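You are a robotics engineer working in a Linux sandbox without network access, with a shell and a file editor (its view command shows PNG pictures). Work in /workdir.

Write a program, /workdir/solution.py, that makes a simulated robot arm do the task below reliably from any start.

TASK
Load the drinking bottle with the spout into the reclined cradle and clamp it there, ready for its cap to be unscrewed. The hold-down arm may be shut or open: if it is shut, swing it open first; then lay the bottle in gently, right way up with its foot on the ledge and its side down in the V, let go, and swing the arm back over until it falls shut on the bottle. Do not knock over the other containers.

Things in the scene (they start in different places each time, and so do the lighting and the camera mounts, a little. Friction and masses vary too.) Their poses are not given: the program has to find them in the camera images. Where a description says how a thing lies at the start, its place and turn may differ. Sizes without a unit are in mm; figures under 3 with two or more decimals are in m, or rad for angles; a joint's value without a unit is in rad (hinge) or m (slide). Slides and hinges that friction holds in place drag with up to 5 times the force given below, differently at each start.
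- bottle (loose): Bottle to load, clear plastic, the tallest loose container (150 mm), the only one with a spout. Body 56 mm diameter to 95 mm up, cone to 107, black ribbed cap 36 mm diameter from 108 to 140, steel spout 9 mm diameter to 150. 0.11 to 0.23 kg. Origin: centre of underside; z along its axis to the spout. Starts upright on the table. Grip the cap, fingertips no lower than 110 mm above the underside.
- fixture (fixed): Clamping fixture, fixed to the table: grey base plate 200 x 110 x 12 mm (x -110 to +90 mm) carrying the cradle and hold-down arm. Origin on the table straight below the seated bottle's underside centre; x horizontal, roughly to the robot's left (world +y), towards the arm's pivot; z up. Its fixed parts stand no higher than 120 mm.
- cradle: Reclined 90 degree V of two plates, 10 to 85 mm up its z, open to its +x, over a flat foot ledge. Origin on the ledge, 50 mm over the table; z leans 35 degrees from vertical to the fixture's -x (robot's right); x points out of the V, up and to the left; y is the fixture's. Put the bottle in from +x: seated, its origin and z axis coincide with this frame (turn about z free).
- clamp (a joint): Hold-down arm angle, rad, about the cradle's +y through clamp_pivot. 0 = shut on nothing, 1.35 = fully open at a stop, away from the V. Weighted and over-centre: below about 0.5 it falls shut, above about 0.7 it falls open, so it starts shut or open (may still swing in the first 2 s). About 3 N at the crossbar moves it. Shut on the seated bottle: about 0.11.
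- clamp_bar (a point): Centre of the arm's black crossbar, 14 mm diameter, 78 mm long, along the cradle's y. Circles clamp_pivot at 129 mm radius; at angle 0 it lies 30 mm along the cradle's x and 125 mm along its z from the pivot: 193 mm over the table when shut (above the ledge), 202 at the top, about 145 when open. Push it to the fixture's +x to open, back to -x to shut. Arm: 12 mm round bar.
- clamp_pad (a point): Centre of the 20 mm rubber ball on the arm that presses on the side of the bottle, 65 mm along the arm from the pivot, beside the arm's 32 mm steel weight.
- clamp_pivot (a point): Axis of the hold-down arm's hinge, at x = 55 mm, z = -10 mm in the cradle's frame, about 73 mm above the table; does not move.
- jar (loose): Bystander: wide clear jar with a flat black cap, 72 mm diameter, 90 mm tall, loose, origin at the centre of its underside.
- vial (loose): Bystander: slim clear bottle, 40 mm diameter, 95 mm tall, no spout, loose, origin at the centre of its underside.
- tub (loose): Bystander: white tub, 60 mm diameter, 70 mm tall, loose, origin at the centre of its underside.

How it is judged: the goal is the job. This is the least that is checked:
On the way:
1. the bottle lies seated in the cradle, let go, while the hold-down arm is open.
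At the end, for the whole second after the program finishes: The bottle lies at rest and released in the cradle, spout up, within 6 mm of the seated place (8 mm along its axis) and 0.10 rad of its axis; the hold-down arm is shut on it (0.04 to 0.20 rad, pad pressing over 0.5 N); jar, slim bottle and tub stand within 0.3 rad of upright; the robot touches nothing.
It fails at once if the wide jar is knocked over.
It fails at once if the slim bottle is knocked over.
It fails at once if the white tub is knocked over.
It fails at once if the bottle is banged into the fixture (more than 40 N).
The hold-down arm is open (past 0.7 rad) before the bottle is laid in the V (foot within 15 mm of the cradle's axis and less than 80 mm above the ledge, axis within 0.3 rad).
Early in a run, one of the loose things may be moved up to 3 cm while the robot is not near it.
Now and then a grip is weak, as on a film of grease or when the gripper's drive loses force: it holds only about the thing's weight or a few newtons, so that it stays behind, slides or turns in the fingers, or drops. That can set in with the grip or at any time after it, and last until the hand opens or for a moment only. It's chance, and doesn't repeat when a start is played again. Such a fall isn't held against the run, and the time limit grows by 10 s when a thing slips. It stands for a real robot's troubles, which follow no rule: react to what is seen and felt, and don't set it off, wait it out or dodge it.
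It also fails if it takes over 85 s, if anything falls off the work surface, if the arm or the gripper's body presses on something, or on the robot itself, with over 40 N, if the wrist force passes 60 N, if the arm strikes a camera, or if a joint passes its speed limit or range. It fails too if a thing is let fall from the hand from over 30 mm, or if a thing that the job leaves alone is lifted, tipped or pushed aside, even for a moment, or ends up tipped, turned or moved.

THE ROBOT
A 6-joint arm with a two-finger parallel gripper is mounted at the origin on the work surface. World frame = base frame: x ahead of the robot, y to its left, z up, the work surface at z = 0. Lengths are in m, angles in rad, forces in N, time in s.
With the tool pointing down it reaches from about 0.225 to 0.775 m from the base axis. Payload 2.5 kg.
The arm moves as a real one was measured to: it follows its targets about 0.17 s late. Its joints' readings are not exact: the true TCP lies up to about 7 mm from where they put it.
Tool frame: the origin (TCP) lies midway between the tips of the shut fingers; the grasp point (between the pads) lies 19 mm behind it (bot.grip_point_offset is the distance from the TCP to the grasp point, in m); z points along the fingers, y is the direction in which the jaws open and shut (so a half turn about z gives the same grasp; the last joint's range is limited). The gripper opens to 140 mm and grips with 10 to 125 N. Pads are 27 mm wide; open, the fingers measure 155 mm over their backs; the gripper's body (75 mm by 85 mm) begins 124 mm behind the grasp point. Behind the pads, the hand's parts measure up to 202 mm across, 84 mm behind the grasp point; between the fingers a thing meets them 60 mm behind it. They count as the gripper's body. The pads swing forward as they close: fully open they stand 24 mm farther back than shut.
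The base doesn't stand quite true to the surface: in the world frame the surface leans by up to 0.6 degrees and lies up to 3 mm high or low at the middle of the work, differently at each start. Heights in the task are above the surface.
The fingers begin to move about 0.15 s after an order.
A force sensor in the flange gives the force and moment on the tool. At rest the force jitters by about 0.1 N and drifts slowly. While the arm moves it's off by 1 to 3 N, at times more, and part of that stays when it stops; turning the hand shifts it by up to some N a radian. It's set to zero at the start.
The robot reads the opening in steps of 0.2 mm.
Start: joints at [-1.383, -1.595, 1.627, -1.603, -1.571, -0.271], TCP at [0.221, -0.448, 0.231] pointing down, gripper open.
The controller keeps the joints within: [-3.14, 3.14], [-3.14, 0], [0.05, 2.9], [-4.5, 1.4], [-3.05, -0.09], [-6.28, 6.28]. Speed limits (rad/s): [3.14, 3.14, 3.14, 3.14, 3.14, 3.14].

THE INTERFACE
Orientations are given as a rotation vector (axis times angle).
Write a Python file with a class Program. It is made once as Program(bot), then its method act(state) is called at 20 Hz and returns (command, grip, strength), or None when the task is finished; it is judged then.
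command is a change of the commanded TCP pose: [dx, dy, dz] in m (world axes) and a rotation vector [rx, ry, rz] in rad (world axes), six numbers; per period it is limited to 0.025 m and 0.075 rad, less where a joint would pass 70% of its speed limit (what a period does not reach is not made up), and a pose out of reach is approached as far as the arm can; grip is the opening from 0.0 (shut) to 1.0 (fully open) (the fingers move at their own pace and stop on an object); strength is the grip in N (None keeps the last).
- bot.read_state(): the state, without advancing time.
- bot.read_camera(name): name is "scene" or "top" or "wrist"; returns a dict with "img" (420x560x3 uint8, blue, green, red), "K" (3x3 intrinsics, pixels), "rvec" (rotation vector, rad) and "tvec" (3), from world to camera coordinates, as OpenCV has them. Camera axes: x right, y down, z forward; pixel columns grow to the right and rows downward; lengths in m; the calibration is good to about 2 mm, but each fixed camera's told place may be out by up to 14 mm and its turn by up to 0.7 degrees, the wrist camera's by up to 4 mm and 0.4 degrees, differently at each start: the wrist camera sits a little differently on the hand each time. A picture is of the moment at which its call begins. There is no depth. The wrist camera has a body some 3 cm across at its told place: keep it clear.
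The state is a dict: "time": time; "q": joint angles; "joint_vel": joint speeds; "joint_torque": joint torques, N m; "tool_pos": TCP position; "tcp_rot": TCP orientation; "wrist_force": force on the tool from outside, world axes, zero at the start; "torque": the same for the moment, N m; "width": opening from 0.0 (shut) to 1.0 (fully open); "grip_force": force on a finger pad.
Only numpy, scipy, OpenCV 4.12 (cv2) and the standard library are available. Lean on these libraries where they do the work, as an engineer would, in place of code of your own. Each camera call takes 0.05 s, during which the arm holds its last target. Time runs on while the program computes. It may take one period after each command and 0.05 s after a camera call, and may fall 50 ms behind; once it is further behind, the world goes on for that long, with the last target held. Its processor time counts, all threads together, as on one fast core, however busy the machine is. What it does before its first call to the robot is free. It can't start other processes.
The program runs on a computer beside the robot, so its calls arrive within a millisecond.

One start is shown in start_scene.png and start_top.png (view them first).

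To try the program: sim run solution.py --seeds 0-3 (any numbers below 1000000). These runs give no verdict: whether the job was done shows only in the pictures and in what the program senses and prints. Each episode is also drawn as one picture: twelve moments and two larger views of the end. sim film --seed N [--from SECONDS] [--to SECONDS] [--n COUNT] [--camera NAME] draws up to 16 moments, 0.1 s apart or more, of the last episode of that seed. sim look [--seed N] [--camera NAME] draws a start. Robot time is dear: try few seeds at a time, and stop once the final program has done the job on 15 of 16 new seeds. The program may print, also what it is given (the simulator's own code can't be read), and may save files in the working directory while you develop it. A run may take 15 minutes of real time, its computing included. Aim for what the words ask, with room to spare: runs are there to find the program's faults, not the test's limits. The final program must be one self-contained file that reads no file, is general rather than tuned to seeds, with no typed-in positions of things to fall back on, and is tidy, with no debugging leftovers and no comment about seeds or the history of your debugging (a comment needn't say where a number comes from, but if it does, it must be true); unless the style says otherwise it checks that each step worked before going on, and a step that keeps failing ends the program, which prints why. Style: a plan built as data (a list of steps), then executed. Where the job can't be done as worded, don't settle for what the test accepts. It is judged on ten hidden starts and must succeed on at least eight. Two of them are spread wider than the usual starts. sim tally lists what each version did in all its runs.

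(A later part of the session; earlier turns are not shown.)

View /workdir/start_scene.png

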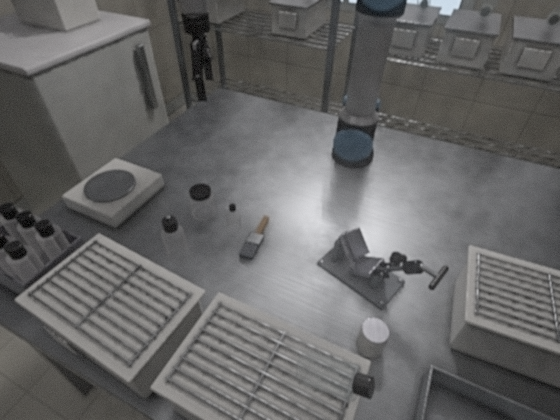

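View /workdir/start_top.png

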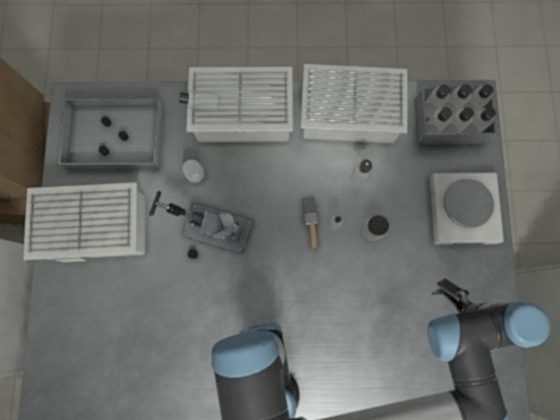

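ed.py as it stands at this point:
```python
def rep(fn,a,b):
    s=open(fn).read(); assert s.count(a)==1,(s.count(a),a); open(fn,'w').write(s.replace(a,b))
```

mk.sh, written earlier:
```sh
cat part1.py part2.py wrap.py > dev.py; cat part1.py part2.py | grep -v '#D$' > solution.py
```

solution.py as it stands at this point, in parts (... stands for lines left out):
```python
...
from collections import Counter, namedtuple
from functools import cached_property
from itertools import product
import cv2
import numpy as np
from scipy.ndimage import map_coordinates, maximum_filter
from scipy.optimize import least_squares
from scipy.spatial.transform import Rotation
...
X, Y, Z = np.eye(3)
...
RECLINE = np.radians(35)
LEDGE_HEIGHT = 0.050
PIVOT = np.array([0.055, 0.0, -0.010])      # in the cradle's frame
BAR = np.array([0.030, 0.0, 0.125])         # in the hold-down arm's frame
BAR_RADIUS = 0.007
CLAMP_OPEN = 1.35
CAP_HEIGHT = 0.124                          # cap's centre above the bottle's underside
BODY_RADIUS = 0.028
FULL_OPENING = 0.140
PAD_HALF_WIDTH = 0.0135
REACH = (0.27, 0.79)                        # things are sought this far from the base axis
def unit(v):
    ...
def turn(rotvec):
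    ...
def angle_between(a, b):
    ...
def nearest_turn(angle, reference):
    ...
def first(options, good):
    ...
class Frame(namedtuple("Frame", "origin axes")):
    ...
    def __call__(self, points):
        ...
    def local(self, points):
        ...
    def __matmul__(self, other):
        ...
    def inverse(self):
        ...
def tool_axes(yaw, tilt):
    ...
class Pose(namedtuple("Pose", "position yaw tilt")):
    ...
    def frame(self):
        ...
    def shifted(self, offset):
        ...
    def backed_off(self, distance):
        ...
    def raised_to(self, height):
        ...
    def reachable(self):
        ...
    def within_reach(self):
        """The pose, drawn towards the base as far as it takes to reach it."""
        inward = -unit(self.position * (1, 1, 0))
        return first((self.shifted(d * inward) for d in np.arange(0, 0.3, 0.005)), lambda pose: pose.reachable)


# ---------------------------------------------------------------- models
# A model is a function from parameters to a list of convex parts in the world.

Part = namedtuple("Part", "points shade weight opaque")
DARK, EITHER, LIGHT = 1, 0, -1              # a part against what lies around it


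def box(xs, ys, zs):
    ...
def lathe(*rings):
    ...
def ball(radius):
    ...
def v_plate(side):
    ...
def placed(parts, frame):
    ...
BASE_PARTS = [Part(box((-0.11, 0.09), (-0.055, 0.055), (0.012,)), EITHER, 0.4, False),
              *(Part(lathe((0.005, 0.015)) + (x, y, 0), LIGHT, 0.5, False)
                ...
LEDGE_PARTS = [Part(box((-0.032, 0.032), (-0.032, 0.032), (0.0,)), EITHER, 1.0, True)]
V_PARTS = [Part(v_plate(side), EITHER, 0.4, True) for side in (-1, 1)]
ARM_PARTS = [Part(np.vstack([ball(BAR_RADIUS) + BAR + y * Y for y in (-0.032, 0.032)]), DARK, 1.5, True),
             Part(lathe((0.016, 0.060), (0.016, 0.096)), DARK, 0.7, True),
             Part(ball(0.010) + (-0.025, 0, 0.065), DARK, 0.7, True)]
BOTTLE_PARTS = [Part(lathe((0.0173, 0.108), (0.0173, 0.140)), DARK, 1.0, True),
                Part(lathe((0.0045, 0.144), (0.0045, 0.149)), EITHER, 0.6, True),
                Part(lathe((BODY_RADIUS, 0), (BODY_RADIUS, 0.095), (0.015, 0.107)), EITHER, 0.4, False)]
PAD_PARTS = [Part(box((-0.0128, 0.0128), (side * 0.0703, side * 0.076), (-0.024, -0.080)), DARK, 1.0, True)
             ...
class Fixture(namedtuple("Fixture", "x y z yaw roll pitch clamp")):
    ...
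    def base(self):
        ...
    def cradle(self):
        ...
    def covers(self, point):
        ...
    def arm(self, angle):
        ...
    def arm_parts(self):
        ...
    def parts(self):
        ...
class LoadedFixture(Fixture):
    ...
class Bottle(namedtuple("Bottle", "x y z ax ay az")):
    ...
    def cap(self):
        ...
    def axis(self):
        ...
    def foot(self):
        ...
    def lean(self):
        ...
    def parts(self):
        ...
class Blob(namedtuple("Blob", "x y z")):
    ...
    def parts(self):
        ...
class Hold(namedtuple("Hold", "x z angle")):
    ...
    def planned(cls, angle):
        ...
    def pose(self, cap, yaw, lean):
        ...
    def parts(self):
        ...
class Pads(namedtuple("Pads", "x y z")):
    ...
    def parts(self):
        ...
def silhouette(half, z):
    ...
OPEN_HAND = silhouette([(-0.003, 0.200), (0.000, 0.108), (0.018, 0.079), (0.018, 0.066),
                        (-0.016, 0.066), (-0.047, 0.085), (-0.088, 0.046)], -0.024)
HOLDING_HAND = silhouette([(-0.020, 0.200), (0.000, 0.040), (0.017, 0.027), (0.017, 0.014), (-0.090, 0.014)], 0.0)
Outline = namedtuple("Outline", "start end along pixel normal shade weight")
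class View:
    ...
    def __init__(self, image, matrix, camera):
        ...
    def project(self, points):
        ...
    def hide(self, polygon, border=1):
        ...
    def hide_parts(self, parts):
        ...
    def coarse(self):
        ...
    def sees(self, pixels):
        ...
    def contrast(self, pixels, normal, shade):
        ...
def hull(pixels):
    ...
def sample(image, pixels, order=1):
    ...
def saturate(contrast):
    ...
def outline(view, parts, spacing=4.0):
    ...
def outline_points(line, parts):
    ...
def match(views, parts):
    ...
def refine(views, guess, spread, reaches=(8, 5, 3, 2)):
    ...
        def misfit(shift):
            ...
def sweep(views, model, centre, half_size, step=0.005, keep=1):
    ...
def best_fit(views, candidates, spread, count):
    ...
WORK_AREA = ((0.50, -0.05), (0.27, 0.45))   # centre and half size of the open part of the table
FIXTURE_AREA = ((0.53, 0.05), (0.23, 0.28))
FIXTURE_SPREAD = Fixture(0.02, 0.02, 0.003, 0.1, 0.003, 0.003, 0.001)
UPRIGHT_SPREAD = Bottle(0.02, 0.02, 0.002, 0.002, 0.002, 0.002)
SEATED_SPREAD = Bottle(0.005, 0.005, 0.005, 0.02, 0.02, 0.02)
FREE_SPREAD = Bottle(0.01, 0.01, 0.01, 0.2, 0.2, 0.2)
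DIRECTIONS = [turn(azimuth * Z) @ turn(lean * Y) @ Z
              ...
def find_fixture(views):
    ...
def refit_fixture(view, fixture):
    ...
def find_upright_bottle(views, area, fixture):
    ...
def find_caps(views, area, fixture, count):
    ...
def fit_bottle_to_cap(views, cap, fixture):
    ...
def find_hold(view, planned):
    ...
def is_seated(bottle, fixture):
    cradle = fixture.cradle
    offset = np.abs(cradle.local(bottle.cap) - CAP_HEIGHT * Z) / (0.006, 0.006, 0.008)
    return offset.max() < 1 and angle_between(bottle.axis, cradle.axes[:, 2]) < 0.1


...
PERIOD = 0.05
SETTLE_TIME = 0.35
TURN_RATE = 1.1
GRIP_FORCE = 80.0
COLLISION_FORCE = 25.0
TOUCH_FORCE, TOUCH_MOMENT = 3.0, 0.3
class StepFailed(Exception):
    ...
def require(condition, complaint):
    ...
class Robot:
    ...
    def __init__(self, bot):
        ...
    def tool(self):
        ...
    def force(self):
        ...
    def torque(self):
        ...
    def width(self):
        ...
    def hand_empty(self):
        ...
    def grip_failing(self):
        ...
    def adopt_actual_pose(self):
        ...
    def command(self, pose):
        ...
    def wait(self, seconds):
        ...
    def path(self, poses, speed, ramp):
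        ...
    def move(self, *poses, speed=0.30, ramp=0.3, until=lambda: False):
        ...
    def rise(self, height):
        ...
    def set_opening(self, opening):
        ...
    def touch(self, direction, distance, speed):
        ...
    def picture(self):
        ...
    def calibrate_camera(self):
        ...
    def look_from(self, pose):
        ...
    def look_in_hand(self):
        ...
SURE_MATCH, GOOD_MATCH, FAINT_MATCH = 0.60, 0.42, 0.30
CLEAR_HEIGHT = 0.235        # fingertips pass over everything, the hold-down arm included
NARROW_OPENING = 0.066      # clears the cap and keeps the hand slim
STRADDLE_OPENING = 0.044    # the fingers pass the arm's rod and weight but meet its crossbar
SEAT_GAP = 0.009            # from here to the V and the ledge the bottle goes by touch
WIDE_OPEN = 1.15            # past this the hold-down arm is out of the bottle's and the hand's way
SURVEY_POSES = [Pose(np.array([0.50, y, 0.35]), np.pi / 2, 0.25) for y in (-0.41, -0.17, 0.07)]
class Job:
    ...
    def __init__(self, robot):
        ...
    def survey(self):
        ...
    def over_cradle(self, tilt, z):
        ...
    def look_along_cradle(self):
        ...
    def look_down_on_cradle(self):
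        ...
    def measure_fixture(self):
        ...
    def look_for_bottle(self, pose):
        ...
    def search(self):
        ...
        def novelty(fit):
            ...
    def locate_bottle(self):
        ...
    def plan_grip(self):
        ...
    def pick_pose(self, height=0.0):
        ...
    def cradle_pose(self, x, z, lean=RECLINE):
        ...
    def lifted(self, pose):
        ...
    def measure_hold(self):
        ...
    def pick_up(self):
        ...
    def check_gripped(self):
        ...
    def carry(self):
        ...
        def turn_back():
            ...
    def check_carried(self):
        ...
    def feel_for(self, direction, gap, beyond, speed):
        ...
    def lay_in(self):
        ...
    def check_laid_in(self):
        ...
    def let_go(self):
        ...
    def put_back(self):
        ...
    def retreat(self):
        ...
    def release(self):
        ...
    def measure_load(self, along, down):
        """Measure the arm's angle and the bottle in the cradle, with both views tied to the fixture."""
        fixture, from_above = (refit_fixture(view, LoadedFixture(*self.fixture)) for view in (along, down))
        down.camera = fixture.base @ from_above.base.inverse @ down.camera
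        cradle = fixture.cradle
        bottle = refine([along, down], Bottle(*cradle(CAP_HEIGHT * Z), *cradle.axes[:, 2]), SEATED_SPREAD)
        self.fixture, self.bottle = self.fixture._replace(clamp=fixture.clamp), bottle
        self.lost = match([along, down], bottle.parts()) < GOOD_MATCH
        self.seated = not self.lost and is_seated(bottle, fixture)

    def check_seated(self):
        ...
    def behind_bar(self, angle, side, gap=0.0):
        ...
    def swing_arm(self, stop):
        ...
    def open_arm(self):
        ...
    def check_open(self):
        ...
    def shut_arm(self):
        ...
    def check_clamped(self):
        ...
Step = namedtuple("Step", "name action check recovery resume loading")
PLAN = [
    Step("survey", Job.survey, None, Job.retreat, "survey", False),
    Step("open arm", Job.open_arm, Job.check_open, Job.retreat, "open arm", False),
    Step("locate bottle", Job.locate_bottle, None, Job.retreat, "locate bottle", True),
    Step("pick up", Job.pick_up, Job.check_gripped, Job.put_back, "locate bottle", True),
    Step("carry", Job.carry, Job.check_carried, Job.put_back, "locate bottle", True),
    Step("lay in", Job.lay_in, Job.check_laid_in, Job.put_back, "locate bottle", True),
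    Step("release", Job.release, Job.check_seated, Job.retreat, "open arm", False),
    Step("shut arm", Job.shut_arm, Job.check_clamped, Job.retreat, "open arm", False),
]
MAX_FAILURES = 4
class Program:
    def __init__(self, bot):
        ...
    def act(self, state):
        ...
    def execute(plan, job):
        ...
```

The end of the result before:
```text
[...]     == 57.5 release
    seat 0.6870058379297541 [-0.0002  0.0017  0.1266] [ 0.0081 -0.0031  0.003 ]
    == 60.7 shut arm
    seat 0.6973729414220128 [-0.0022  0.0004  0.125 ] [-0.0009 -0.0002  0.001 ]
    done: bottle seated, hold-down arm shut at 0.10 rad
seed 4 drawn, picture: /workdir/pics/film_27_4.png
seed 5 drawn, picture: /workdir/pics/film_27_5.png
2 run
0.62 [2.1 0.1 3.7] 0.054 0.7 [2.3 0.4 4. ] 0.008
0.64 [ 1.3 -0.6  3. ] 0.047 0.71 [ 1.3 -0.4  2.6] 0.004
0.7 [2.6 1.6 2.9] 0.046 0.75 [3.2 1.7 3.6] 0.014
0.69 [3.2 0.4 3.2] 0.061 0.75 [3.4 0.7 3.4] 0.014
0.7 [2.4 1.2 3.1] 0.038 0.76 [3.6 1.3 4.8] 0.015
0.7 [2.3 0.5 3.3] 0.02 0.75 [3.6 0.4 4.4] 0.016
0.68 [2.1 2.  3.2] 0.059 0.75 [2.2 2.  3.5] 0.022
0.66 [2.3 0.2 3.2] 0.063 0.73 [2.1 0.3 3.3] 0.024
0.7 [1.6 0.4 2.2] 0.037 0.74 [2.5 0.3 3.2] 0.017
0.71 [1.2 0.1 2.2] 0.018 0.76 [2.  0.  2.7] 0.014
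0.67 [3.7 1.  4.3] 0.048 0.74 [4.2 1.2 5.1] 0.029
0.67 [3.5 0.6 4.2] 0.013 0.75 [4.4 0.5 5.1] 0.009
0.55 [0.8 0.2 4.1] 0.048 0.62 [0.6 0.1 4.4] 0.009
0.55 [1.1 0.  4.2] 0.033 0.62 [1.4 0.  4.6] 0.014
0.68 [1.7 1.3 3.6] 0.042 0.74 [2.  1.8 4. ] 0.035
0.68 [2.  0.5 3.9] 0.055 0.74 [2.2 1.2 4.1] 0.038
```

```bash
cd /workdir; python3 - <<'E'
from ed import rep
rep('part2.py','''        cradle = fixture.cradle
        bottle = refine''','''        cradle = fixture.cradle
        for view in (along, down):
            view.hide_parts(placed(LEDGE_PARTS, cradle))    # its edges would pass for the foot's
        bottle = refine''')
rep('part1.py','''    offset = np.abs(cradle.local(bottle.cap) - CAP_HEIGHT * Z) / (0.006, 0.006, 0.008)
    return offset.max() < 1 and angle_between(bottle.axis, cradle.axes[:, 2]) < 0.1''','''    offset = np.abs(cradle.local(bottle.cap) - CAP_HEIGHT * Z)
    return all(offset < (0.007, 0.005, 0.008)) and angle_between(bottle.axis, cradle.axes[:, 2]) < 0.08''')
rep('part1.py',"# A model is a function from parameters to a list of convex parts in the world.","# A model is a named tuple of parameters whose parts() are convex solids.")
E
sh mk.sh; python3 -m pyflakes solution.py; awk 'length>120' solution.py; cat solution.py | sed -n 1,420p
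```

```bash
cd /workdir; sed -n '421,$p' solution.py
```

```text
"""Load the spouted bottle into the reclined cradle and shut the hold-down arm on it.

Things are found by matching the outlines of simple solid models to the edges in the wrist
camera's pictures. The job is the list PLAN; Program runs it step by step.
"""
from collections import Counter, namedtuple
from functools import cached_property
from itertools import product

import cv2
import numpy as np
from scipy.ndimage import map_coordinates, maximum_filter
from scipy.optimize import least_squares
from scipy.spatial.transform import Rotation

cv2.setNumThreads(1)

X, Y, Z = np.eye(3)

# ---------------------------------------------------------------- geometry (m, rad)

RECLINE = np.radians(35)
LEDGE_HEIGHT = 0.050
PIVOT = np.array([0.055, 0.0, -0.010])      # in the cradle's frame
BAR = np.array([0.030, 0.0, 0.125])         # in the hold-down arm's frame
BAR_RADIUS = 0.007
CLAMP_OPEN = 1.35
CAP_HEIGHT = 0.124                          # cap's centre above the bottle's underside
BODY_RADIUS = 0.028
FULL_OPENING = 0.140
PAD_HALF_WIDTH = 0.0135
REACH = (0.27, 0.79)                        # things are sought this far from the base axis


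def unit(v):
    return v / np.linalg.norm(v)


def turn(rotvec):
    return cv2.Rodrigues(np.asarray(rotvec, float))[0]


def angle_between(a, b):
    return np.arccos(np.clip(unit(a) @ unit(b), -1, 1))


def nearest_turn(angle, reference):
    return reference + (angle - reference + np.pi) % (2 * np.pi) - np.pi


def first(options, good):
    """The first good option, or else the last."""
    for option in options:
        if good(option):
            break
    return option


class Frame(namedtuple("Frame", "origin axes")):
    """A rigid frame; calling it maps its own coordinates to those of its parent."""

    def __call__(self, points):
        return np.asarray(points) @ self.axes.T + self.origin

    def local(self, points):
        return (np.asarray(points) - self.origin) @ self.axes

    def __matmul__(self, other):
        return Frame(self(other.origin), self.axes @ other.axes)

    @property
    def inverse(self):
        return Frame(-self.origin @ self.axes, self.axes.T)


def tool_axes(yaw, tilt):
    """Hand pointing down, its camera side towards yaw, fingertips swung that way by tilt."""
    return turn(yaw * Z) @ turn(-tilt * Y) @ turn(np.pi * X)


class Pose(namedtuple("Pose", "position yaw tilt")):
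    """A pose of the hand with its jaws level."""

    @property
    def frame(self):
        return Frame(self.position, tool_axes(self.yaw, self.tilt))

    def shifted(self, offset):
        return self._replace(position=self.position + offset)

    def backed_off(self, distance):
        return self._replace(position=self.frame(-distance * Z))

    def raised_to(self, height):
        return self.shifted(max(height - self.position[2], 0) * Z)

    @property
    def reachable(self):
        """Whether the elbow of the arm (UR5e link lengths) is still clearly bent at this pose."""
        wrist = self.frame(-0.3435 * Z)
        pan = np.arctan2(wrist[1], wrist[0]) - np.arcsin(min(0.1333 / np.hypot(*wrist[:2]), 1))
        across = turn(pan * Z) @ Y
        forearm_end = wrist - 0.1333 * across - 0.0997 * unit(np.cross(self.frame.axes[:, 2], across))
        return np.linalg.norm(forearm_end - 0.1625 * Z) < 0.802

    def within_reach(self):
        """The pose, drawn towards the base as far as it takes to reach it."""
        inward = -unit(self.position * (1, 1, 0))
        return first((self.shifted(d * inward) for d in np.arange(0, 0.3, 0.005)), lambda pose: pose.reachable)


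# ---------------------------------------------------------------- models
# A model is a named tuple of parameters whose parts() are convex solids.

Part = namedtuple("Part", "points shade weight opaque")
DARK, EITHER, LIGHT = 1, 0, -1              # a part against what lies around it


def box(xs, ys, zs):
    return np.array(list(product(xs, ys, zs)))


def lathe(*rings):
    """Solid of revolution about z through (radius, z) rings."""
    around = np.linspace(0, 2 * np.pi, 20, endpoint=False)
    return np.array([(r * np.cos(a), r * np.sin(a), z) for r, z in rings for a in around])


def ball(radius):
    return lathe(*[(radius * np.cos(a), radius * np.sin(a)) for a in np.linspace(-1.35, 1.35, 7)])


def v_plate(side):
    section = ((-0.007, 0.0326), (-0.0356, 0.004), (-0.040, 0.0083), (-0.0113, 0.0369))
    return np.array([(x, side * y, z) for x, y in section for z in (0.010, 0.085)])


def placed(parts, frame):
    return [part._replace(points=frame(part.points)) for part in parts]


BASE_PARTS = [Part(box((-0.11, 0.09), (-0.055, 0.055), (0.012,)), EITHER, 0.4, False),
              *(Part(lathe((0.005, 0.015)) + (x, y, 0), LIGHT, 0.5, False)
                for x, y in product((-0.10, 0.08), (-0.045, 0.045)))]
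LEDGE_PARTS = [Part(box((-0.032, 0.032), (-0.032, 0.032), (0.0,)), EITHER, 1.0, True)]
V_PARTS = [Part(v_plate(side), EITHER, 0.4, True) for side in (-1, 1)]
ARM_PARTS = [Part(np.vstack([ball(BAR_RADIUS) + BAR + y * Y for y in (-0.032, 0.032)]), DARK, 1.5, True),
             Part(lathe((0.016, 0.060), (0.016, 0.096)), DARK, 0.7, True),
             Part(ball(0.010) + (-0.025, 0, 0.065), DARK, 0.7, True)]
BOTTLE_PARTS = [Part(lathe((0.0173, 0.108), (0.0173, 0.140)), DARK, 1.0, True),
                Part(lathe((0.0045, 0.144), (0.0045, 0.149)), EITHER, 0.6, True),
                Part(lathe((BODY_RADIUS, 0), (BODY_RADIUS, 0.095), (0.015, 0.107)), EITHER, 0.4, False)]
PAD_PARTS = [Part(box((-0.0128, 0.0128), (side * 0.0703, side * 0.076), (-0.024, -0.080)), DARK, 1.0, True)
             for side in (-1, 1)]


class Fixture(namedtuple("Fixture", "x y z yaw roll pitch clamp")):
    """The fixture's pose and the angle of its hold-down arm."""

    v_parts = V_PARTS

    @property
    def base(self):
        return Frame(np.array(self[:3]), turn(self.yaw * Z) @ turn([self.roll, self.pitch, 0]))

    @property
    def cradle(self):
        return self.base @ Frame(LEDGE_HEIGHT * Z, turn(-RECLINE * Y))

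    def covers(self, point):
        x, y, _ = self.base.local(point)
        return -0.11 < x < 0.17 and abs(y) < 0.055

    def arm(self, angle):
        return self.cradle @ Frame(PIVOT, turn(angle * Y))

    def arm_parts(self):
        return placed(ARM_PARTS, self.arm(self.clamp))

    def parts(self):
        return placed(BASE_PARTS, self.base) + placed(LEDGE_PARTS + self.v_parts, self.cradle) + self.arm_parts()


class LoadedFixture(Fixture):
    """The fixture with a bottle covering the edges of its V."""

    v_parts = [part._replace(weight=0.0) for part in V_PARTS]


class Bottle(namedtuple("Bottle", "x y z ax ay az")):
    """The centre of the bottle's cap and the direction from its foot to its spout."""

    @property
    def cap(self):
        return np.array(self[:3])

    @property
    def axis(self):
        return unit(np.array(self[3:]))

    @property
    def foot(self):
        return self.cap - CAP_HEIGHT * self.axis

    @property
    def lean(self):
        return angle_between(self.axis, Z)

    def parts(self):
        axis = self.axis
        side = unit(np.ones(3) - axis.sum() * axis)
        return placed(BOTTLE_PARTS, Frame(self.foot, np.c_[side, np.cross(axis, side), axis]))


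class Blob(namedtuple("Blob", "x y z")):
    """Stand-in for the cap while the way it points is unknown."""

    def parts(self):
        return [Part(ball(0.020) + self, DARK, 1.0, True)]


class Hold(namedtuple("Hold", "x z angle")):
    """The bottle in the hand: its cap's centre in the tool frame and its angle to the fingers."""

    @classmethod
    def planned(cls, angle):
        """The hold that keeps the pads' lowest corner on the cap."""
        rise, depth = 0.008 * np.sin(angle), 0.005 + 0.005 * np.sin(angle)
        return cls(rise * np.sin(angle), rise * np.cos(angle) - depth, angle)

    def pose(self, cap, yaw, lean):
        """The hand's pose that has the cap at a point, the foot swung towards yaw by lean."""
        tilt = lean - self.angle
        return Pose(cap - tool_axes(yaw, tilt) @ (self.x, 0, self.z), yaw, tilt)

    def parts(self):
        return Bottle(self.x, 0, self.z, -np.sin(self.angle), 0, -np.cos(self.angle)).parts()


class Pads(namedtuple("Pads", "x y z")):
    """How far from their true place the open pads seem to be, in the tool frame."""

    def parts(self):
        return placed(PAD_PARTS, Frame(np.array(self), np.eye(3)))


# ---------------------------------------------------------------- vision

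def silhouette(half, z):
    """What the hand hides from the wrist camera, as a polygon in the plane of the fingertips."""
    edge = [*half, *((x, -y) for x, y in reversed(half)), (-0.2, -0.3), (-0.2, 0.3)]
    return np.c_[edge, np.full(len(edge), z)]


OPEN_HAND = silhouette([(-0.003, 0.200), (0.000, 0.108), (0.018, 0.079), (0.018, 0.066),
                        (-0.016, 0.066), (-0.047, 0.085), (-0.088, 0.046)], -0.024)
HOLDING_HAND = silhouette([(-0.020, 0.200), (0.000, 0.040), (0.017, 0.027), (0.017, 0.014), (-0.090, 0.014)], 0.0)
Outline = namedtuple("Outline", "start end along pixel normal shade weight")


class View:
    """A picture's relative brightness gradient, with the camera that took it."""

    def __init__(self, image, matrix, camera):
        self.matrix, self.camera = matrix, camera
        grey = cv2.GaussianBlur(image.astype(np.float32).mean(axis=2), (0, 0), 0.9)
        level = cv2.blur(grey, (21, 21)) + 10
        self.gradient = np.dstack(np.gradient(grey)[::-1]) / level[..., None]
        self.valid = np.ones(grey.shape, np.uint8)

    def project(self, points):
        rays = self.camera.local(points) @ self.matrix.T
        return rays[..., :2] / np.maximum(rays[..., 2:], 0.02)

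    def hide(self, polygon, border=1):
        pixels = [self.project(polygon).astype(np.int32)]
        cv2.fillPoly(self.valid, pixels, 0)
        cv2.polylines(self.valid, pixels, True, 0, border)
        self.gradient *= self.valid[..., None]

    def hide_parts(self, parts):
        for part in parts:
            self.hide(part.points[hull(self.project(part.points))], border=9)

    @cached_property
    def coarse(self):
        """Widened, saturated gradient and the valid mask, as three channels."""
        wide = 1.5 * cv2.GaussianBlur(self.gradient, (0, 0), 1.6)
        wide /= np.linalg.norm(wide, axis=2, keepdims=True) + 0.03
        return np.dstack([wide, self.valid])

    def sees(self, pixels):
        return sample(self.valid, pixels, order=0) > 0

    def contrast(self, pixels, normal, shade):
        """Strength of the expected kind of edge at the pixels."""
        slope = sum(sample(self.gradient[..., i], pixels) * normal[..., i] for i in (0, 1))
        return np.where(shade == EITHER, np.abs(slope), slope * shade)


def hull(pixels):
    return cv2.convexHull(pixels.astype(np.float32), returnPoints=False).ravel()


def sample(image, pixels, order=1):
    return map_coordinates(image, [pixels[..., 1], pixels[..., 0]], order=order)


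def saturate(contrast):
    return contrast / (np.abs(contrast) + 0.03)


def outline(view, parts, spacing=4.0):
    """Evenly spaced samples of the parts' silhouettes, less those that other parts cover."""
    pieces, fences, done = [], [], 0
    for part in parts:
        pixels = view.project(part.points)
        start = hull(pixels)
        end = np.roll(start, -1)
        side = pixels[end] - pixels[start]
        length = np.linalg.norm(side, axis=1) + 1e-9
        normal = side[:, ::-1] * (1, -1) / length[:, None]
        arc = np.r_[0, np.cumsum(length)]
        count = int(np.clip(arc[-1] / spacing, 8, 300))
        at = (np.arange(count) + 0.5) * arc[-1] / count
        i = np.searchsorted(arc, at) - 1
        along = ((at - arc[i]) / length[i])[:, None]
        pieces.append(Outline(done + start[i], done + end[i], along, pixels[start[i]] + along * side[i],
                              normal[i], np.full(count, part.shade), np.full(count, part.weight)))
        fences.append((normal, np.sum(normal * pixels[start], axis=1)))
        done += len(pixels)
    ranges = [np.linalg.norm(part.points.mean(axis=0) - view.camera.origin) for part in parts]
    for i, j in product(range(len(parts)), repeat=2):
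        in_front = ranges[j] < ranges[i] or not parts[i].opaque
        if i != j and parts[j].opaque and (in_front or parts[i].shade == parts[j].shade == DARK):
            normal, offset = fences[j]
            free = (pieces[i].pixel @ normal.T - offset).max(axis=1) > 2
            pieces[i] = Outline(*(field[free] for field in pieces[i]))
    return Outline(*map(np.concatenate, zip(*pieces)))


def outline_points(line, parts):
    points = np.vstack([part.points for part in parts])
    return points[line.start] * (1 - line.along) + points[line.end] * line.along


def match(views, parts):
    """How well the parts' outlines lie on edges: about 0 for no match, towards 1 for a good one."""
    found = seen = whole = 1e-9
    for view in views:
        line = outline(view, parts)
        found += line.weight @ saturate(view.contrast(line.pixel, line.normal, line.shade))
        seen += line.weight @ view.sees(line.pixel)
        whole += line.weight.sum() / len(views)
    return found / max(seen, 0.6 * whole)


def refine(views, guess, spread, reaches=(8, 5, 3, 2)):
    """Pull a model onto the nearest edges; spread is how far each parameter is likely off."""
    make, mean, spread = type(guess), np.array(guess), np.array(spread)
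    shift = np.zeros(len(mean))
    for reach in reaches:
        parts = make(*(mean + shift * spread)).parts()
        steps = np.arange(-reach, reach + 0.1, 0.25)
        edges = []
        for view in views:
            line = outline(view, parts)
            across = line.pixel + steps[:, None, None] * line.normal
            contrast = view.contrast(across, line.normal, line.shade)
            best = np.argmax(contrast * (1 - 0.3 * (steps[:, None] / reach) ** 2), axis=0)
            trust = line.weight * saturate(np.maximum(contrast.max(axis=0), 0)) ** 2
            trust *= view.sees(across[0]) & view.sees(across[-1])
            edges.append((view, line, line.pixel + steps[best, None] * line.normal, np.sqrt(trust)))

        def misfit(shift):
            parts = make(*(mean + shift * spread)).parts()
            gaps = [trust * np.sum((view.project(outline_points(line, parts)) - edge) * line.normal, axis=1)
                    for view, line, edge, trust in edges]
            gaps = np.concatenate(gaps)
            return np.r_[gaps / (1 + gaps ** 2) ** 0.3, shift]

        shift = least_squares(misfit, shift, method="lm", xtol=1e-3, ftol=1e-3, max_nfev=60).x
    return make(*(mean + shift * spread))


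def sweep(views, model, centre, half_size, step=0.005, keep=1):
    """Slide a model over a patch of the table; returns the best few (score, model) within reach."""
    xs, ys = (c + np.arange(-h, h + step, step) for c, h in zip(centre, half_size))
    parts = model._replace(x=centre[0], y=centre[1]).parts()
    found, seen = np.zeros((2, len(ys), len(xs)), np.float32)
    for view in views:
        line = outline(view, parts, spacing=9.0)
        corners = outline_points(line, parts) - (*half_size, 0)
        grid = view.matrix @ view.camera.axes.T[:, :2] * step
        for corner, normal, shade, weight in zip(view.camera.local(corners) @ view.matrix.T, line.normal,
                                                 line.shade, line.weight / line.weight.sum()):
            patch = cv2.warpPerspective(view.coarse, np.c_[grid, corner], (len(xs), len(ys)),
                                        flags=cv2.WARP_INVERSE_MAP | cv2.INTER_NEAREST)
            slope = patch[..., 0] * float(normal[0]) + patch[..., 1] * float(normal[1])
            found += float(weight) * (slope * float(shade) if shade else np.abs(slope))
            seen += float(weight) * patch[..., 2]
    radius = np.hypot(*np.meshgrid(xs, ys))
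    score = found / (seen + 0.5) * ((radius > REACH[0]) & (radius < REACH[1]))
    rows, cols = np.nonzero(score == maximum_filter(score, 7))
    order = np.argsort(-score[rows, cols])[:keep]
    return [(score[r, c], model._replace(x=xs[c], y=ys[r])) for r, c in zip(rows[order], cols[order])]


def best_fit(views, candidates, spread, count):
    """Refine the most promising (score, model) candidates; returns the best (match, model)."""
    chosen = sorted(candidates, reverse=True)[:count]
    fits = [refine(views, model, spread, (6, 4, 3)) for _, model in chosen]
    return max((match(views, fit.parts()), fit) for fit in fits)


WORK_AREA = ((0.50, -0.05), (0.27, 0.45))   # centre and half size of the open part of the table
FIXTURE_AREA = ((0.53, 0.05), (0.23, 0.28))
FIXTURE_SPREAD = Fixture(0.02, 0.02, 0.003, 0.1, 0.003, 0.003, 0.001)
UPRIGHT_SPREAD = Bottle(0.02, 0.02, 0.002, 0.002, 0.002, 0.002)
SEATED_SPREAD = Bottle(0.005, 0.005, 0.005, 0.02, 0.02, 0.02)
```

```text
FREE_SPREAD = Bottle(0.01, 0.01, 0.01, 0.2, 0.2, 0.2)
DIRECTIONS = [turn(azimuth * Z) @ turn(lean * Y) @ Z
              for lean in np.radians(np.arange(0, 127, 18))
              for azimuth in np.linspace(0, 2 * np.pi, 1 + int(23 * np.sin(lean)), endpoint=False)]


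def find_fixture(views):
    yaws = np.pi / 2 + np.radians(np.arange(-50, 51, 5))
    candidates = [hit for yaw, clamp in product(yaws, (0.0, 0.5, 0.7, CLAMP_OPEN))
                  for hit in sweep(views, Fixture(0, 0, 0, yaw, 0, 0, clamp), *FIXTURE_AREA, step=0.006)]
    return best_fit(views, candidates, FIXTURE_SPREAD._replace(clamp=0.05), 4)


def refit_fixture(view, fixture):
    """Fit a fixture whose place is about known, but not the angle of its arm."""
    trials = [fixture._replace(clamp=angle) for angle in np.linspace(0, CLAMP_OPEN, 55)]
    guess = max(trials, key=lambda trial: match([view], trial.arm_parts()))
    if guess.clamp > CLAMP_OPEN - 0.08:
        return refine([view], trials[-1], FIXTURE_SPREAD, (6, 4, 3, 2))
    return refine([view], guess, FIXTURE_SPREAD._replace(clamp=0.05), (6, 4, 3, 2))


def find_upright_bottle(views, area, fixture):
    candidates = sweep(views, Bottle(0, 0, fixture.z + CAP_HEIGHT, *Z), *area, step=0.003, keep=10)
    candidates = [(score - fixture.covers(bottle.cap), bottle) for score, bottle in candidates]
    return best_fit(views, candidates, UPRIGHT_SPREAD, 3)


def find_caps(views, area, fixture, count):
    """The likeliest distinct places of a cap-sized dark thing."""
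    hits = [hit for z in np.arange(0.020, 0.19, 0.008)
            for hit in sweep(views, Blob(0, 0, fixture.z + z), *area, step=0.004, keep=count + 2)]
    caps = []
    for _, blob in sorted(hits, reverse=True):
        if len(caps) < count and all(np.linalg.norm(np.subtract(blob, cap)) > 0.035 for cap in caps):
            caps.append(blob)
    return caps


def fit_bottle_to_cap(views, cap, fixture):
    """Try the body in every direction from a cap that keeps it above the table."""
    trials = [Bottle(*cap, *axis) for axis in DIRECTIONS]
    trials = [b for b in trials if b.foot[2] - BODY_RADIUS * np.sin(b.lean) > fixture.z - 0.02]
    return best_fit(views, [(match(views, b.parts()), b) for b in trials], FREE_SPREAD, 5)


def find_hold(view, planned):
    """The bottle between the fingers, which may have slid or sagged from the planned hold."""
    trials = [Hold(planned.x, planned.z + slide, planned.angle - sag)
              for slide, sag in product(np.arange(-0.004, 0.025, 0.004), np.arange(-0.2, 0.85, 0.1))]
    score, hold = best_fit([view], [(match([view], h.parts()), h) for h in trials], Hold(0.001, 0.003, 0.1), 3)
    # Shifts that the picture can hardly tell from none are taken as none.
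    near = [Hold(*np.add(planned, shift)) for shift in product(np.linspace(-0.0015, 0.0015, 7), (0,), (-0.03, 0, 0.03))]
    unmoved = max(match([view], h.parts()) for h in near)
    return score, planned if unmoved > score - 0.1 else hold


def is_seated(bottle, fixture):
    cradle = fixture.cradle
    offset = np.abs(cradle.local(bottle.cap) - CAP_HEIGHT * Z)
    return all(offset < (0.007, 0.005, 0.008)) and angle_between(bottle.axis, cradle.axes[:, 2]) < 0.08


# ---------------------------------------------------------------- the robot

PERIOD = 0.05
SETTLE_TIME = 0.35
TURN_RATE = 1.1
GRIP_FORCE = 80.0
COLLISION_FORCE = 25.0
TOUCH_FORCE, TOUCH_MOMENT = 3.0, 0.3


class StepFailed(Exception):
    pass


def require(condition, complaint):
    if not condition:
        raise StepFailed(complaint)


class Robot:
    """Senses, and motions as generators of one command a period."""

    def __init__(self, bot):
        self.bot = bot
        self.state = bot.read_state()
        self.pose = Pose(self.tool.origin, 0.0, 0.0)
        self.adopt_actual_pose()
        self.opening = FULL_OPENING
        self.camera_error = np.zeros(3)

    @property
    def tool(self):
        return Frame(np.array(self.state["tool_pos"]), turn(self.state["tcp_rot"]))

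    @property
    def force(self):
        return np.array(self.state["wrist_force"])

    @property
    def torque(self):
        return np.array(self.state["torque"])

    @property
    def width(self):
        return self.state["width"] * FULL_OPENING

    def hand_empty(self):
        return self.width < 0.003

    def grip_failing(self):
        return not 0.029 < self.width < 0.040 or self.state["grip_force"] < 0.7 * GRIP_FORCE

    def adopt_actual_pose(self):
        self.target = self.tool
        jaws, fingers = self.target.axes.T[1:]
        yaw = nearest_turn(np.arctan2(jaws[0], -jaws[1]), self.pose.yaw)
        self.pose = Pose(self.target.origin, yaw, np.arctan2(fingers @ turn(yaw * Z) @ X, -fingers[2]))

    def command(self, pose):
        target = pose.frame
        spin = Rotation.from_matrix(target.axes @ self.target.axes.T).as_rotvec()
        change = np.r_[target.origin - self.target.origin, spin]
        self.pose, self.target = pose, target
        return change, self.opening / FULL_OPENING, GRIP_FORCE

    def wait(self, seconds):
        for _ in range(round(seconds / PERIOD)):
            yield self.command(self.pose)

    def path(self, poses, speed, ramp):
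        """One pose a period along straight legs, smoothed over the ramp time."""
        knots = np.array([np.r_[pose.position, pose.yaw, pose.tilt] for pose in (self.pose, *poses)])
        legs = np.diff(knots, axis=0)
        seconds = np.maximum(np.linalg.norm(legs[:, :3], axis=1) / speed,
                             np.linalg.norm(legs[:, 3:], axis=1) / TURN_RATE)
        times = np.r_[0, np.cumsum(seconds + 1e-6)]
        window = max(round(ramp / PERIOD), 1)
        ticks = PERIOD * np.arange(2 - window, np.ceil(times[-1] / PERIOD) + window)
        columns = [np.convolve(np.interp(ticks, times, column), np.ones(window) / window, "valid")
                   for column in knots.T]
        return [Pose(point[:3], *point[3:]) for point in np.transpose(columns)]

    def move(self, *poses, speed=0.30, ramp=0.3, until=lambda: False):
        """Glide through the poses and come to rest; returns True if `until` cut the motion short."""
        limit = max(COLLISION_FORCE, np.linalg.norm(self.force) + 5)
        stopped = blocked = False
        for pose in self.path(poses, speed, ramp):
            stopped, blocked = until(), np.linalg.norm(self.force) > limit
            if blocked:
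                yield self.command(self.pose.shifted(np.clip(self.tool.origin - self.pose.position, -0.014, 0.014)))
            if stopped or blocked:
                break
            yield self.command(pose)
        yield from self.wait(SETTLE_TIME)
        strayed = np.linalg.norm(self.tool.origin - self.pose.position) > 0.005
        if strayed:
            yield from self.wait(SETTLE_TIME)
            strayed = np.linalg.norm(self.tool.origin - self.pose.position) > 0.005
            self.adopt_actual_pose()
        require(not blocked, "the hand ran into something")
        require(not strayed, "the arm did not reach its target")
        return stopped

    def rise(self, height):
        if self.pose.position[2] < height - 0.005:
            yield from self.move(self.pose.raised_to(height).within_reach(), speed=0.2)

    def set_opening(self, opening):
        """Order an opening and wait until the fingers are there or have stopped."""
        self.opening = opening
        widths = [self.width]
        while abs(self.width - opening) > 0.002 and len(widths) < 60:
            yield self.command(self.pose)
            widths.append(self.width)
            if len(widths) > 8 and np.ptp(widths[-4:]) < 0.0005:
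                break

    def touch(self, direction, distance, speed):
        """Creep until something pushes back, then ease off; returns the moment felt, or None."""
        force, torque = self.force, self.torque
        goal = self.pose.shifted(distance * direction)
        for pose in self.path([goal], speed, 0) + [goal] * 4:
            yield self.command(pose)
            moment = self.torque - torque
            if (force - self.force) @ direction > TOUCH_FORCE or np.linalg.norm(moment) > TOUCH_MOMENT:
                yield self.command(self.pose._replace(position=self.tool.origin - 0.0007 * direction))
                yield from self.wait(SETTLE_TIME)
                return moment
        return None

    def picture(self):
        """The wrist camera's view in the tool frame."""
        self.state = self.bot.read_state()
        shot = self.bot.read_camera("wrist")
        axes = turn(np.ravel(shot["rvec"])).T
        mount = self.tool.inverse @ Frame(-axes @ np.ravel(shot["tvec"]), axes)
        return View(shot["img"], np.array(shot["K"]), Frame(mount.origin - self.camera_error, mount.axes))

    def calibrate_camera(self):
        """Correct the camera's told place by where it sees the open pads; returns whether it saw them."""
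        views = [self.picture()]
        pads = refine(views, Pads(*-self.camera_error), Pads(0.003, 0.003, 0.003), (12, 8, 4, 2))
        seen = match(views, pads.parts()) > 0.45
        if seen:
            self.camera_error = self.camera_error + pads
        return seen

    def look_from(self, pose):
        """Go to the pose with the hand open; returns the view of the world from there."""
        self.opening = FULL_OPENING
        yield from self.move(pose.within_reach())
        yield from self.set_opening(FULL_OPENING)
        view = self.picture()
        view.hide(OPEN_HAND)
        view.camera = self.tool @ view.camera
        return view

    def look_in_hand(self):
        view = self.picture()
        view.hide(HOLDING_HAND)
        return view


# ---------------------------------------------------------------- the job

SURE_MATCH, GOOD_MATCH, FAINT_MATCH = 0.60, 0.42, 0.30
CLEAR_HEIGHT = 0.235        # fingertips pass over everything, the hold-down arm included
NARROW_OPENING = 0.066      # clears the cap and keeps the hand slim
STRADDLE_OPENING = 0.044    # the fingers pass the arm's rod and weight but meet its crossbar
SEAT_GAP = 0.009            # from here to the V and the ledge the bottle goes by touch
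WIDE_OPEN = 1.15            # past this the hold-down arm is out of the bottle's and the hand's way
SURVEY_POSES = [Pose(np.array([0.50, y, 0.35]), np.pi / 2, 0.25) for y in (-0.41, -0.17, 0.07)]


class Job:
    """What is known of the scene, and the actions and checks that the plan is made of."""

    def __init__(self, robot):
        self.robot = robot
        self.fixture = None
        self.bottle = None          # where it was last seen at rest
        self.first_views = self.first_place = None
        self.seat_tilt = RECLINE    # how far the hand can lean over the cradle
        self.planned_hold = self.hold = self.pick_yaw = self.pick_lean = None
        self.lost = False
        self.seated = False

    # -- finding things

    def survey(self):
        views, calibrated = [], self.robot.calibrate_camera()
        for pose in SURVEY_POSES:
            views.append((yield from self.robot.look_from(pose)))
            calibrated = calibrated or self.robot.calibrate_camera()
        require(calibrated, "the wrist camera does not see the finger pads")
        score, self.fixture = find_fixture(views[1:])
        require(score > GOOD_MATCH, "the fixture is not seen")
        # Each view is searched alone, as the bottle may be moved between them.
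        score, self.bottle = max(find_upright_bottle([view], WORK_AREA, self.fixture) for view in views[:2])
        require(score > GOOD_MATCH, "the bottle is not seen")
        self.first_views, self.first_place = views, self.bottle.cap
        self.seat_tilt = first(np.linspace(RECLINE, 0, 13), lambda tilt: self.over_cradle(tilt, 0.18).reachable)

    def over_cradle(self, tilt, z):
        return Pose(self.fixture.cradle((0.03, 0, z)), self.fixture.yaw, tilt)

    def look_along_cradle(self):
        """The view from where the bottle goes in, so that the arm's own errors cancel."""
        return (yield from self.robot.look_from(self.over_cradle(self.seat_tilt, 0.215)))

    def look_down_on_cradle(self):
        pose = Pose(self.fixture.base((0.0, 0, CLEAR_HEIGHT)), self.fixture.yaw, 0.0)
        return (yield from self.robot.look_from(pose))

    def measure_fixture(self):
        view = yield from self.look_along_cradle()
        fixture = refit_fixture(view, self.fixture)
        require(match([view], fixture.parts()) > GOOD_MATCH, "the fixture is not seen from close by")
        self.fixture = fixture

    def look_for_bottle(self, pose):
        """A view without the hold-down arm, whose weight looks like the cap."""
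        view = yield from self.robot.look_from(pose)
        view.hide_parts(self.fixture.arm_parts())
        return view

    def search(self):
        """Look over the table for the bottle, discounting look-alikes that the first survey showed too."""
        yield from self.robot.rise(CLEAR_HEIGHT)
        views = []
        for pose in SURVEY_POSES[::-1 if self.robot.pose.position[1] > SURVEY_POSES[1].position[1] else 1]:
            views.append((yield from self.look_for_bottle(pose)))

        def novelty(fit):
            score, bottle = fit
            if bottle.lean < 0.05 and (score > SURE_MATCH or np.linalg.norm(bottle.cap - self.first_place) < 0.04):
                return score
            return score - 0.7 * max(match(self.first_views, bottle.parts()), 0)

        fits = [find_upright_bottle(views, WORK_AREA, self.fixture)]
        if novelty(fits[0]) < SURE_MATCH:
            caps = find_caps(views, WORK_AREA, self.fixture, 8)
            fits += [fit_bottle_to_cap(views, cap, self.fixture) for cap in caps]
        score, bottle = max(fits, key=novelty)
        require(score > FAINT_MATCH, "the bottle is nowhere to be seen")
        self.bottle = bottle

    def locate_bottle(self):
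        was_lost, self.lost = self.lost, True
        if was_lost:
            yield from self.search()
        upright = self.bottle.lean < 0.05
        above = Pose(self.bottle.cap, self.fixture.yaw, 0.0).raised_to(CLEAR_HEIGHT if upright else 0.19)
        area, views = (self.bottle.cap[:2], (0.06, 0.06)), []
        for offset in [-0.11 * Y] if upright else [0.03 * Y, -0.10 * X - 0.04 * Y, -0.11 * Y]:
            views.append((yield from self.look_for_bottle(above.shifted(offset))))
        if upright:
            score, self.bottle = find_upright_bottle(views, area, self.fixture)
        else:
            caps = find_caps(views, area, self.fixture, 2)
            score, self.bottle = max(fit_bottle_to_cap(views, cap, self.fixture) for cap in caps)
        require(score > GOOD_MATCH, "the bottle is not where it was last seen")
        # A lost bottle may have dropped into its seat; the release step measures it closely.
        self.seated = was_lost and np.linalg.norm(self.bottle.cap - self.fixture.cradle(CAP_HEIGHT * Z)) < 0.012
        if not self.seated:
            self.plan_grip()
            views.append((yield from self.look_for_bottle(self.pick_pose(0.06).raised_to(0.17))))
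            spread = UPRIGHT_SPREAD._replace(z=0.004) if upright else FREE_SPREAD
            self.bottle = refine(views, self.bottle, spread)
            self.bottle = refine(views[-1:], self.bottle, UPRIGHT_SPREAD._replace(z=0.0003), (10, 5, 3))
            require(match(views[-1:], self.bottle.parts()) > GOOD_MATCH, "the bottle is not under the hand")
        self.lost = False

    # -- handling the bottle

    def plan_grip(self):
        """Grip an upright bottle's cap from its end and a fallen one's from its side."""
        bottle, yaw = self.bottle, self.fixture.yaw
        self.pick_yaw, self.pick_lean = yaw, 0.0
        if bottle.lean > 0.15:
            self.pick_yaw, self.pick_lean = nearest_turn(np.arctan2(-bottle.ay, -bottle.ax), yaw), bottle.lean
        least = RECLINE - self.seat_tilt
        self.hold = self.planned_hold = Hold.planned(np.clip(self.pick_lean, least, 1.6))

    def pick_pose(self, height=0.0):
        return self.hold.pose(self.bottle.cap + height * Z, self.pick_yaw, self.pick_lean)

    def cradle_pose(self, x, z, lean=RECLINE):
        """The hand's pose that has the bottle's foot at (x, 0, z) in the cradle's frame."""
        axis = -tool_axes(self.fixture.yaw, lean)[:, 2]
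        return self.hold.pose(self.fixture.cradle((x, 0, z)) + CAP_HEIGHT * axis, self.fixture.yaw, lean)

    def lifted(self, pose):
        """The pose raised until the bottle's foot clears everything between its place and the cradle."""
        behind_arm = self.fixture.base.local(self.bottle.cap)[0] > 0
        return pose.raised_to(0.30 if behind_arm else 0.26).within_reach()

    def measure_hold(self):
        """Take in how the bottle lies in the hand; returns how far it has slid and turned."""
        require(not self.robot.hand_empty(), "the bottle is not in the hand")
        score, hold = find_hold(self.robot.look_in_hand(), self.planned_hold)
        require(score > FAINT_MATCH, "the cap is not seen between the fingers")
        self.hold = hold
        return abs(hold.z - self.planned_hold.z), abs(hold.angle - self.planned_hold.angle)

    def pick_up(self):
        self.plan_grip()
        yield from self.robot.set_opening(NARROW_OPENING)
        # A fallen bottle may lie against other things, so the hand goes down to it slowly.
        speed = 0.04 if self.pick_lean else 0.08
        yield from self.robot.move(self.pick_pose().backed_off(0.04), self.pick_pose(), speed=speed)
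        yield from self.robot.set_opening(0.0)
        yield from self.robot.move(self.pick_pose(0.014), speed=0.05, until=self.robot.grip_failing)

    def check_gripped(self):
        slid, turned = self.measure_hold()
        require(not self.robot.grip_failing(), "the grip is weak")
        require(slid < 0.009 and turned < 0.2, "the bottle shifted in the fingers")

    def carry(self):
        """Take the foot into the mouth of the V before reclining, so that a sagging bottle lands in it."""
        robot = self.robot
        start = self.pick_pose()
        mouth = self.cradle_pose(0.028, 0.05, np.clip(self.pick_lean, 0.1, RECLINE))

        def turn_back():
            came, left = (np.linalg.norm((end.position - robot.pose.position)[:2]) for end in (start, mouth))
            return robot.hand_empty() or (robot.grip_failing() and came < left)

        route = self.lifted(start), self.lifted(mouth), mouth, self.cradle_pose(0.028, 0.05)
        stopped = yield from robot.move(*route, speed=0.2, until=turn_back)
        require(not stopped, "the grip gave way")

    def check_carried(self):
        _, turned = self.measure_hold()
        require(turned < 0.45, "the bottle turned in the fingers")
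        require(self.cradle_pose(0.02, 0.02).reachable, "the seat is out of reach with this hold")

    def feel_for(self, direction, gap, beyond, speed):
        """Close a gap by touch. A weak grip lets the bottle yield unfelt; then it goes by sight."""
        expected = self.robot.pose.shifted(gap * direction)
        moment = yield from self.robot.touch(direction, gap + beyond, speed)
        if moment is None:
            yield from self.robot.move(expected, speed=0.02)
        return moment

    def lay_in(self):
        robot, idle = self.robot, self.robot.force
        route = self.cradle_pose(0.02, 0.02), self.cradle_pose(SEAT_GAP, SEAT_GAP)
        stopped = yield from robot.move(*route, speed=0.06,
                                        until=lambda: robot.hand_empty() or np.linalg.norm(robot.force - idle) > 8)
        require(not stopped, "the bottle fell or met the fixture early")
        out_of_v, across, along = self.fixture.cradle.axes.T
        gap, last_push = SEAT_GAP, 0.0
        # While only one plate pushes, sidestep the way it pushes and go deeper.
        for _ in range(4):
            moment = yield from self.feel_for(-out_of_v, gap, 0.005, 0.008)
            push = 0.0 if moment is None else unit(moment) @ out_of_v
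            if abs(push) < 0.3 or push * last_push < 0:
                break
            gap, last_push = 0.0012, push
            yield robot.command(robot.pose.shifted(np.sign(push) * gap * across))
        yield from self.feel_for(-along, SEAT_GAP, 0.008, 0.005)

    def check_laid_in(self):
        require(not self.robot.hand_empty(), "the bottle left the hand before it was seated")

    def let_go(self):
        yield from self.robot.set_opening(NARROW_OPENING)
        yield from self.robot.move(self.robot.pose.backed_off(0.05), speed=0.12)

    def put_back(self):
        """Set a badly held bottle down where it came from, for a fresh grip."""
        robot = self.robot
        if robot.opening == 0 and not robot.hand_empty():
            route = []
            if np.linalg.norm((robot.pose.position - self.bottle.cap)[:2]) > 0.03:
                route = [self.lifted(robot.pose), self.lifted(self.pick_pose())]
            if route or robot.pose.position[2] > self.pick_pose(0.045).position[2]:
                yield from robot.move(*route, self.pick_pose(0.045), speed=0.2, until=robot.hand_empty)
                score, hold = find_hold(robot.look_in_hand(), self.planned_hold)
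                if score > GOOD_MATCH and not robot.hand_empty():
                    self.hold = hold
                    yield from robot.move(self.pick_pose(0.012), speed=0.06, until=robot.hand_empty)
            if not robot.hand_empty():
                yield from robot.touch(-Z, robot.pose.position[2] - self.pick_pose(-0.005).position[2], 0.008)
        self.lost = robot.hand_empty()
        yield from self.let_go()
        yield from robot.rise(0.16)

    def retreat(self):
        yield from self.robot.rise(CLEAR_HEIGHT)

    def release(self):
        if self.robot.opening == 0:
            yield from self.let_go()
        along = yield from self.look_along_cradle()
        self.measure_load(along, (yield from self.look_down_on_cradle()))

    def measure_load(self, along, down):
        """Measure the arm's angle and the bottle in the cradle, with both views tied to the fixture."""
        fixture, from_above = (refit_fixture(view, LoadedFixture(*self.fixture)) for view in (along, down))
        down.camera = fixture.base @ from_above.base.inverse @ down.camera
        cradle = fixture.cradle
        for view in (along, down):
            view.hide_parts(placed(LEDGE_PARTS, cradle))    # its edges would pass for the foot's
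        bottle = refine([along, down], Bottle(*cradle(CAP_HEIGHT * Z), *cradle.axes[:, 2]), SEATED_SPREAD)
        self.fixture, self.bottle = self.fixture._replace(clamp=fixture.clamp), bottle
        self.lost = match([along, down], bottle.parts()) < GOOD_MATCH
        self.seated = not self.lost and is_seated(bottle, fixture)

    def check_seated(self):
        require(self.seated, "the bottle is not seated in the cradle")

    # -- the hold-down arm

    def behind_bar(self, angle, side, gap=0.0):
        """The pose with the fingers' edges against the crossbar, leaning with the arm as reach allows."""
        fixture = self.fixture
        bar = fixture.arm(angle)(BAR)
        spoke = fixture.base.axes.T @ (bar - fixture.cradle(PIVOT))
        offset = (-side * (PAD_HALF_WIDTH + BAR_RADIUS + gap), 0, 0.016)
        tilts = -0.35 * np.arctan2(spoke[0], spoke[2]) + np.arange(0, 0.55, 0.01)
        poses = (Pose(bar + tool_axes(fixture.yaw, tilt) @ offset, fixture.yaw, tilt) for tilt in tilts)
        return first(poses, lambda pose: pose.shifted(0.05 * Z).reachable)

    def swing_arm(self, stop):
        """Push the crossbar along its arc, past the top, from where the arm falls on by itself."""
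        robot, start = self.robot, self.fixture.clamp
        side = np.sign(stop - start)
        ready = self.behind_bar(start, side, gap=0.009)
        robot.opening = STRADDLE_OPENING
        yield from robot.move(ready.shifted(0.05 * Z))
        yield from robot.set_opening(STRADDLE_OPENING)
        yield from robot.move(ready, speed=0.08)
        yield from robot.move(*(self.behind_bar(angle, side) for angle in np.linspace(start, stop, 10)), speed=0.06)
        yield from robot.rise(CLEAR_HEIGHT)

    def open_arm(self):
        yield from self.measure_fixture()
        if self.fixture.clamp <= WIDE_OPEN:
            yield from self.swing_arm(max(1.05, self.fixture.clamp + 0.1))
            yield from self.measure_fixture()

    def check_open(self):
        require(self.fixture.clamp > WIDE_OPEN, f"the hold-down arm is not open ({self.fixture.clamp:.2f} rad)")

    def shut_arm(self):
        if self.fixture.clamp > 0.2:
            yield from self.swing_arm(0.2)
        down = yield from self.look_down_on_cradle()
        self.measure_load((yield from self.look_along_cradle()), down)

    def check_clamped(self):
        self.check_seated()
        require(0.05 < self.fixture.clamp < 0.19,
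                f"the hold-down arm is not shut on the bottle ({self.fixture.clamp:.2f} rad)")


# ---------------------------------------------------------------- the plan

# When a step's action or check fails, its recovery runs and the plan resumes at the named step.
# Steps marked `loading` are left out while the bottle is known to be seated.
Step = namedtuple("Step", "name action check recovery resume loading")

PLAN = [
    Step("survey", Job.survey, None, Job.retreat, "survey", False),
    Step("open arm", Job.open_arm, Job.check_open, Job.retreat, "open arm", False),
    Step("locate bottle", Job.locate_bottle, None, Job.retreat, "locate bottle", True),
    Step("pick up", Job.pick_up, Job.check_gripped, Job.put_back, "locate bottle", True),
    Step("carry", Job.carry, Job.check_carried, Job.put_back, "locate bottle", True),
    Step("lay in", Job.lay_in, Job.check_laid_in, Job.put_back, "locate bottle", True),
    Step("release", Job.release, Job.check_seated, Job.retreat, "open arm", False),
    Step("shut arm", Job.shut_arm, Job.check_clamped, Job.retreat, "open arm", False),
]
MAX_FAILURES = 4


class Program:
    def __init__(self, bot):
        self.robot = Robot(bot)
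        self.commands = self.execute(PLAN, Job(self.robot))

    def act(self, state):
        self.robot.state = state
        return next(self.commands, None)

    @staticmethod
    def execute(plan, job):
        names, failures, index = [step.name for step in plan], Counter(), 0
        while index < len(plan):
            step = plan[index]
            index += 1
            if step.loading and job.seated:
                continue
            try:
                yield from step.action(job)
                if step.check:
                    step.check(job)
                continue
            except StepFailed as failure:
                print(f"step '{step.name}' failed: {failure}")
            failures[step.name] += 1
            try:
                yield from step.recovery(job)
            except StepFailed as failure:
                print(f"giving up: could not recover from step '{step.name}': {failure}")
                return
            if failures[step.name] == MAX_FAILURES:
                print(f"giving up: step '{step.name}' failed {MAX_FAILURES} times")
                return
            index = names.index(step.resume)
        print(f"done: bottle seated, hold-down arm shut at {job.fixture.clamp:.2f} rad")
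```

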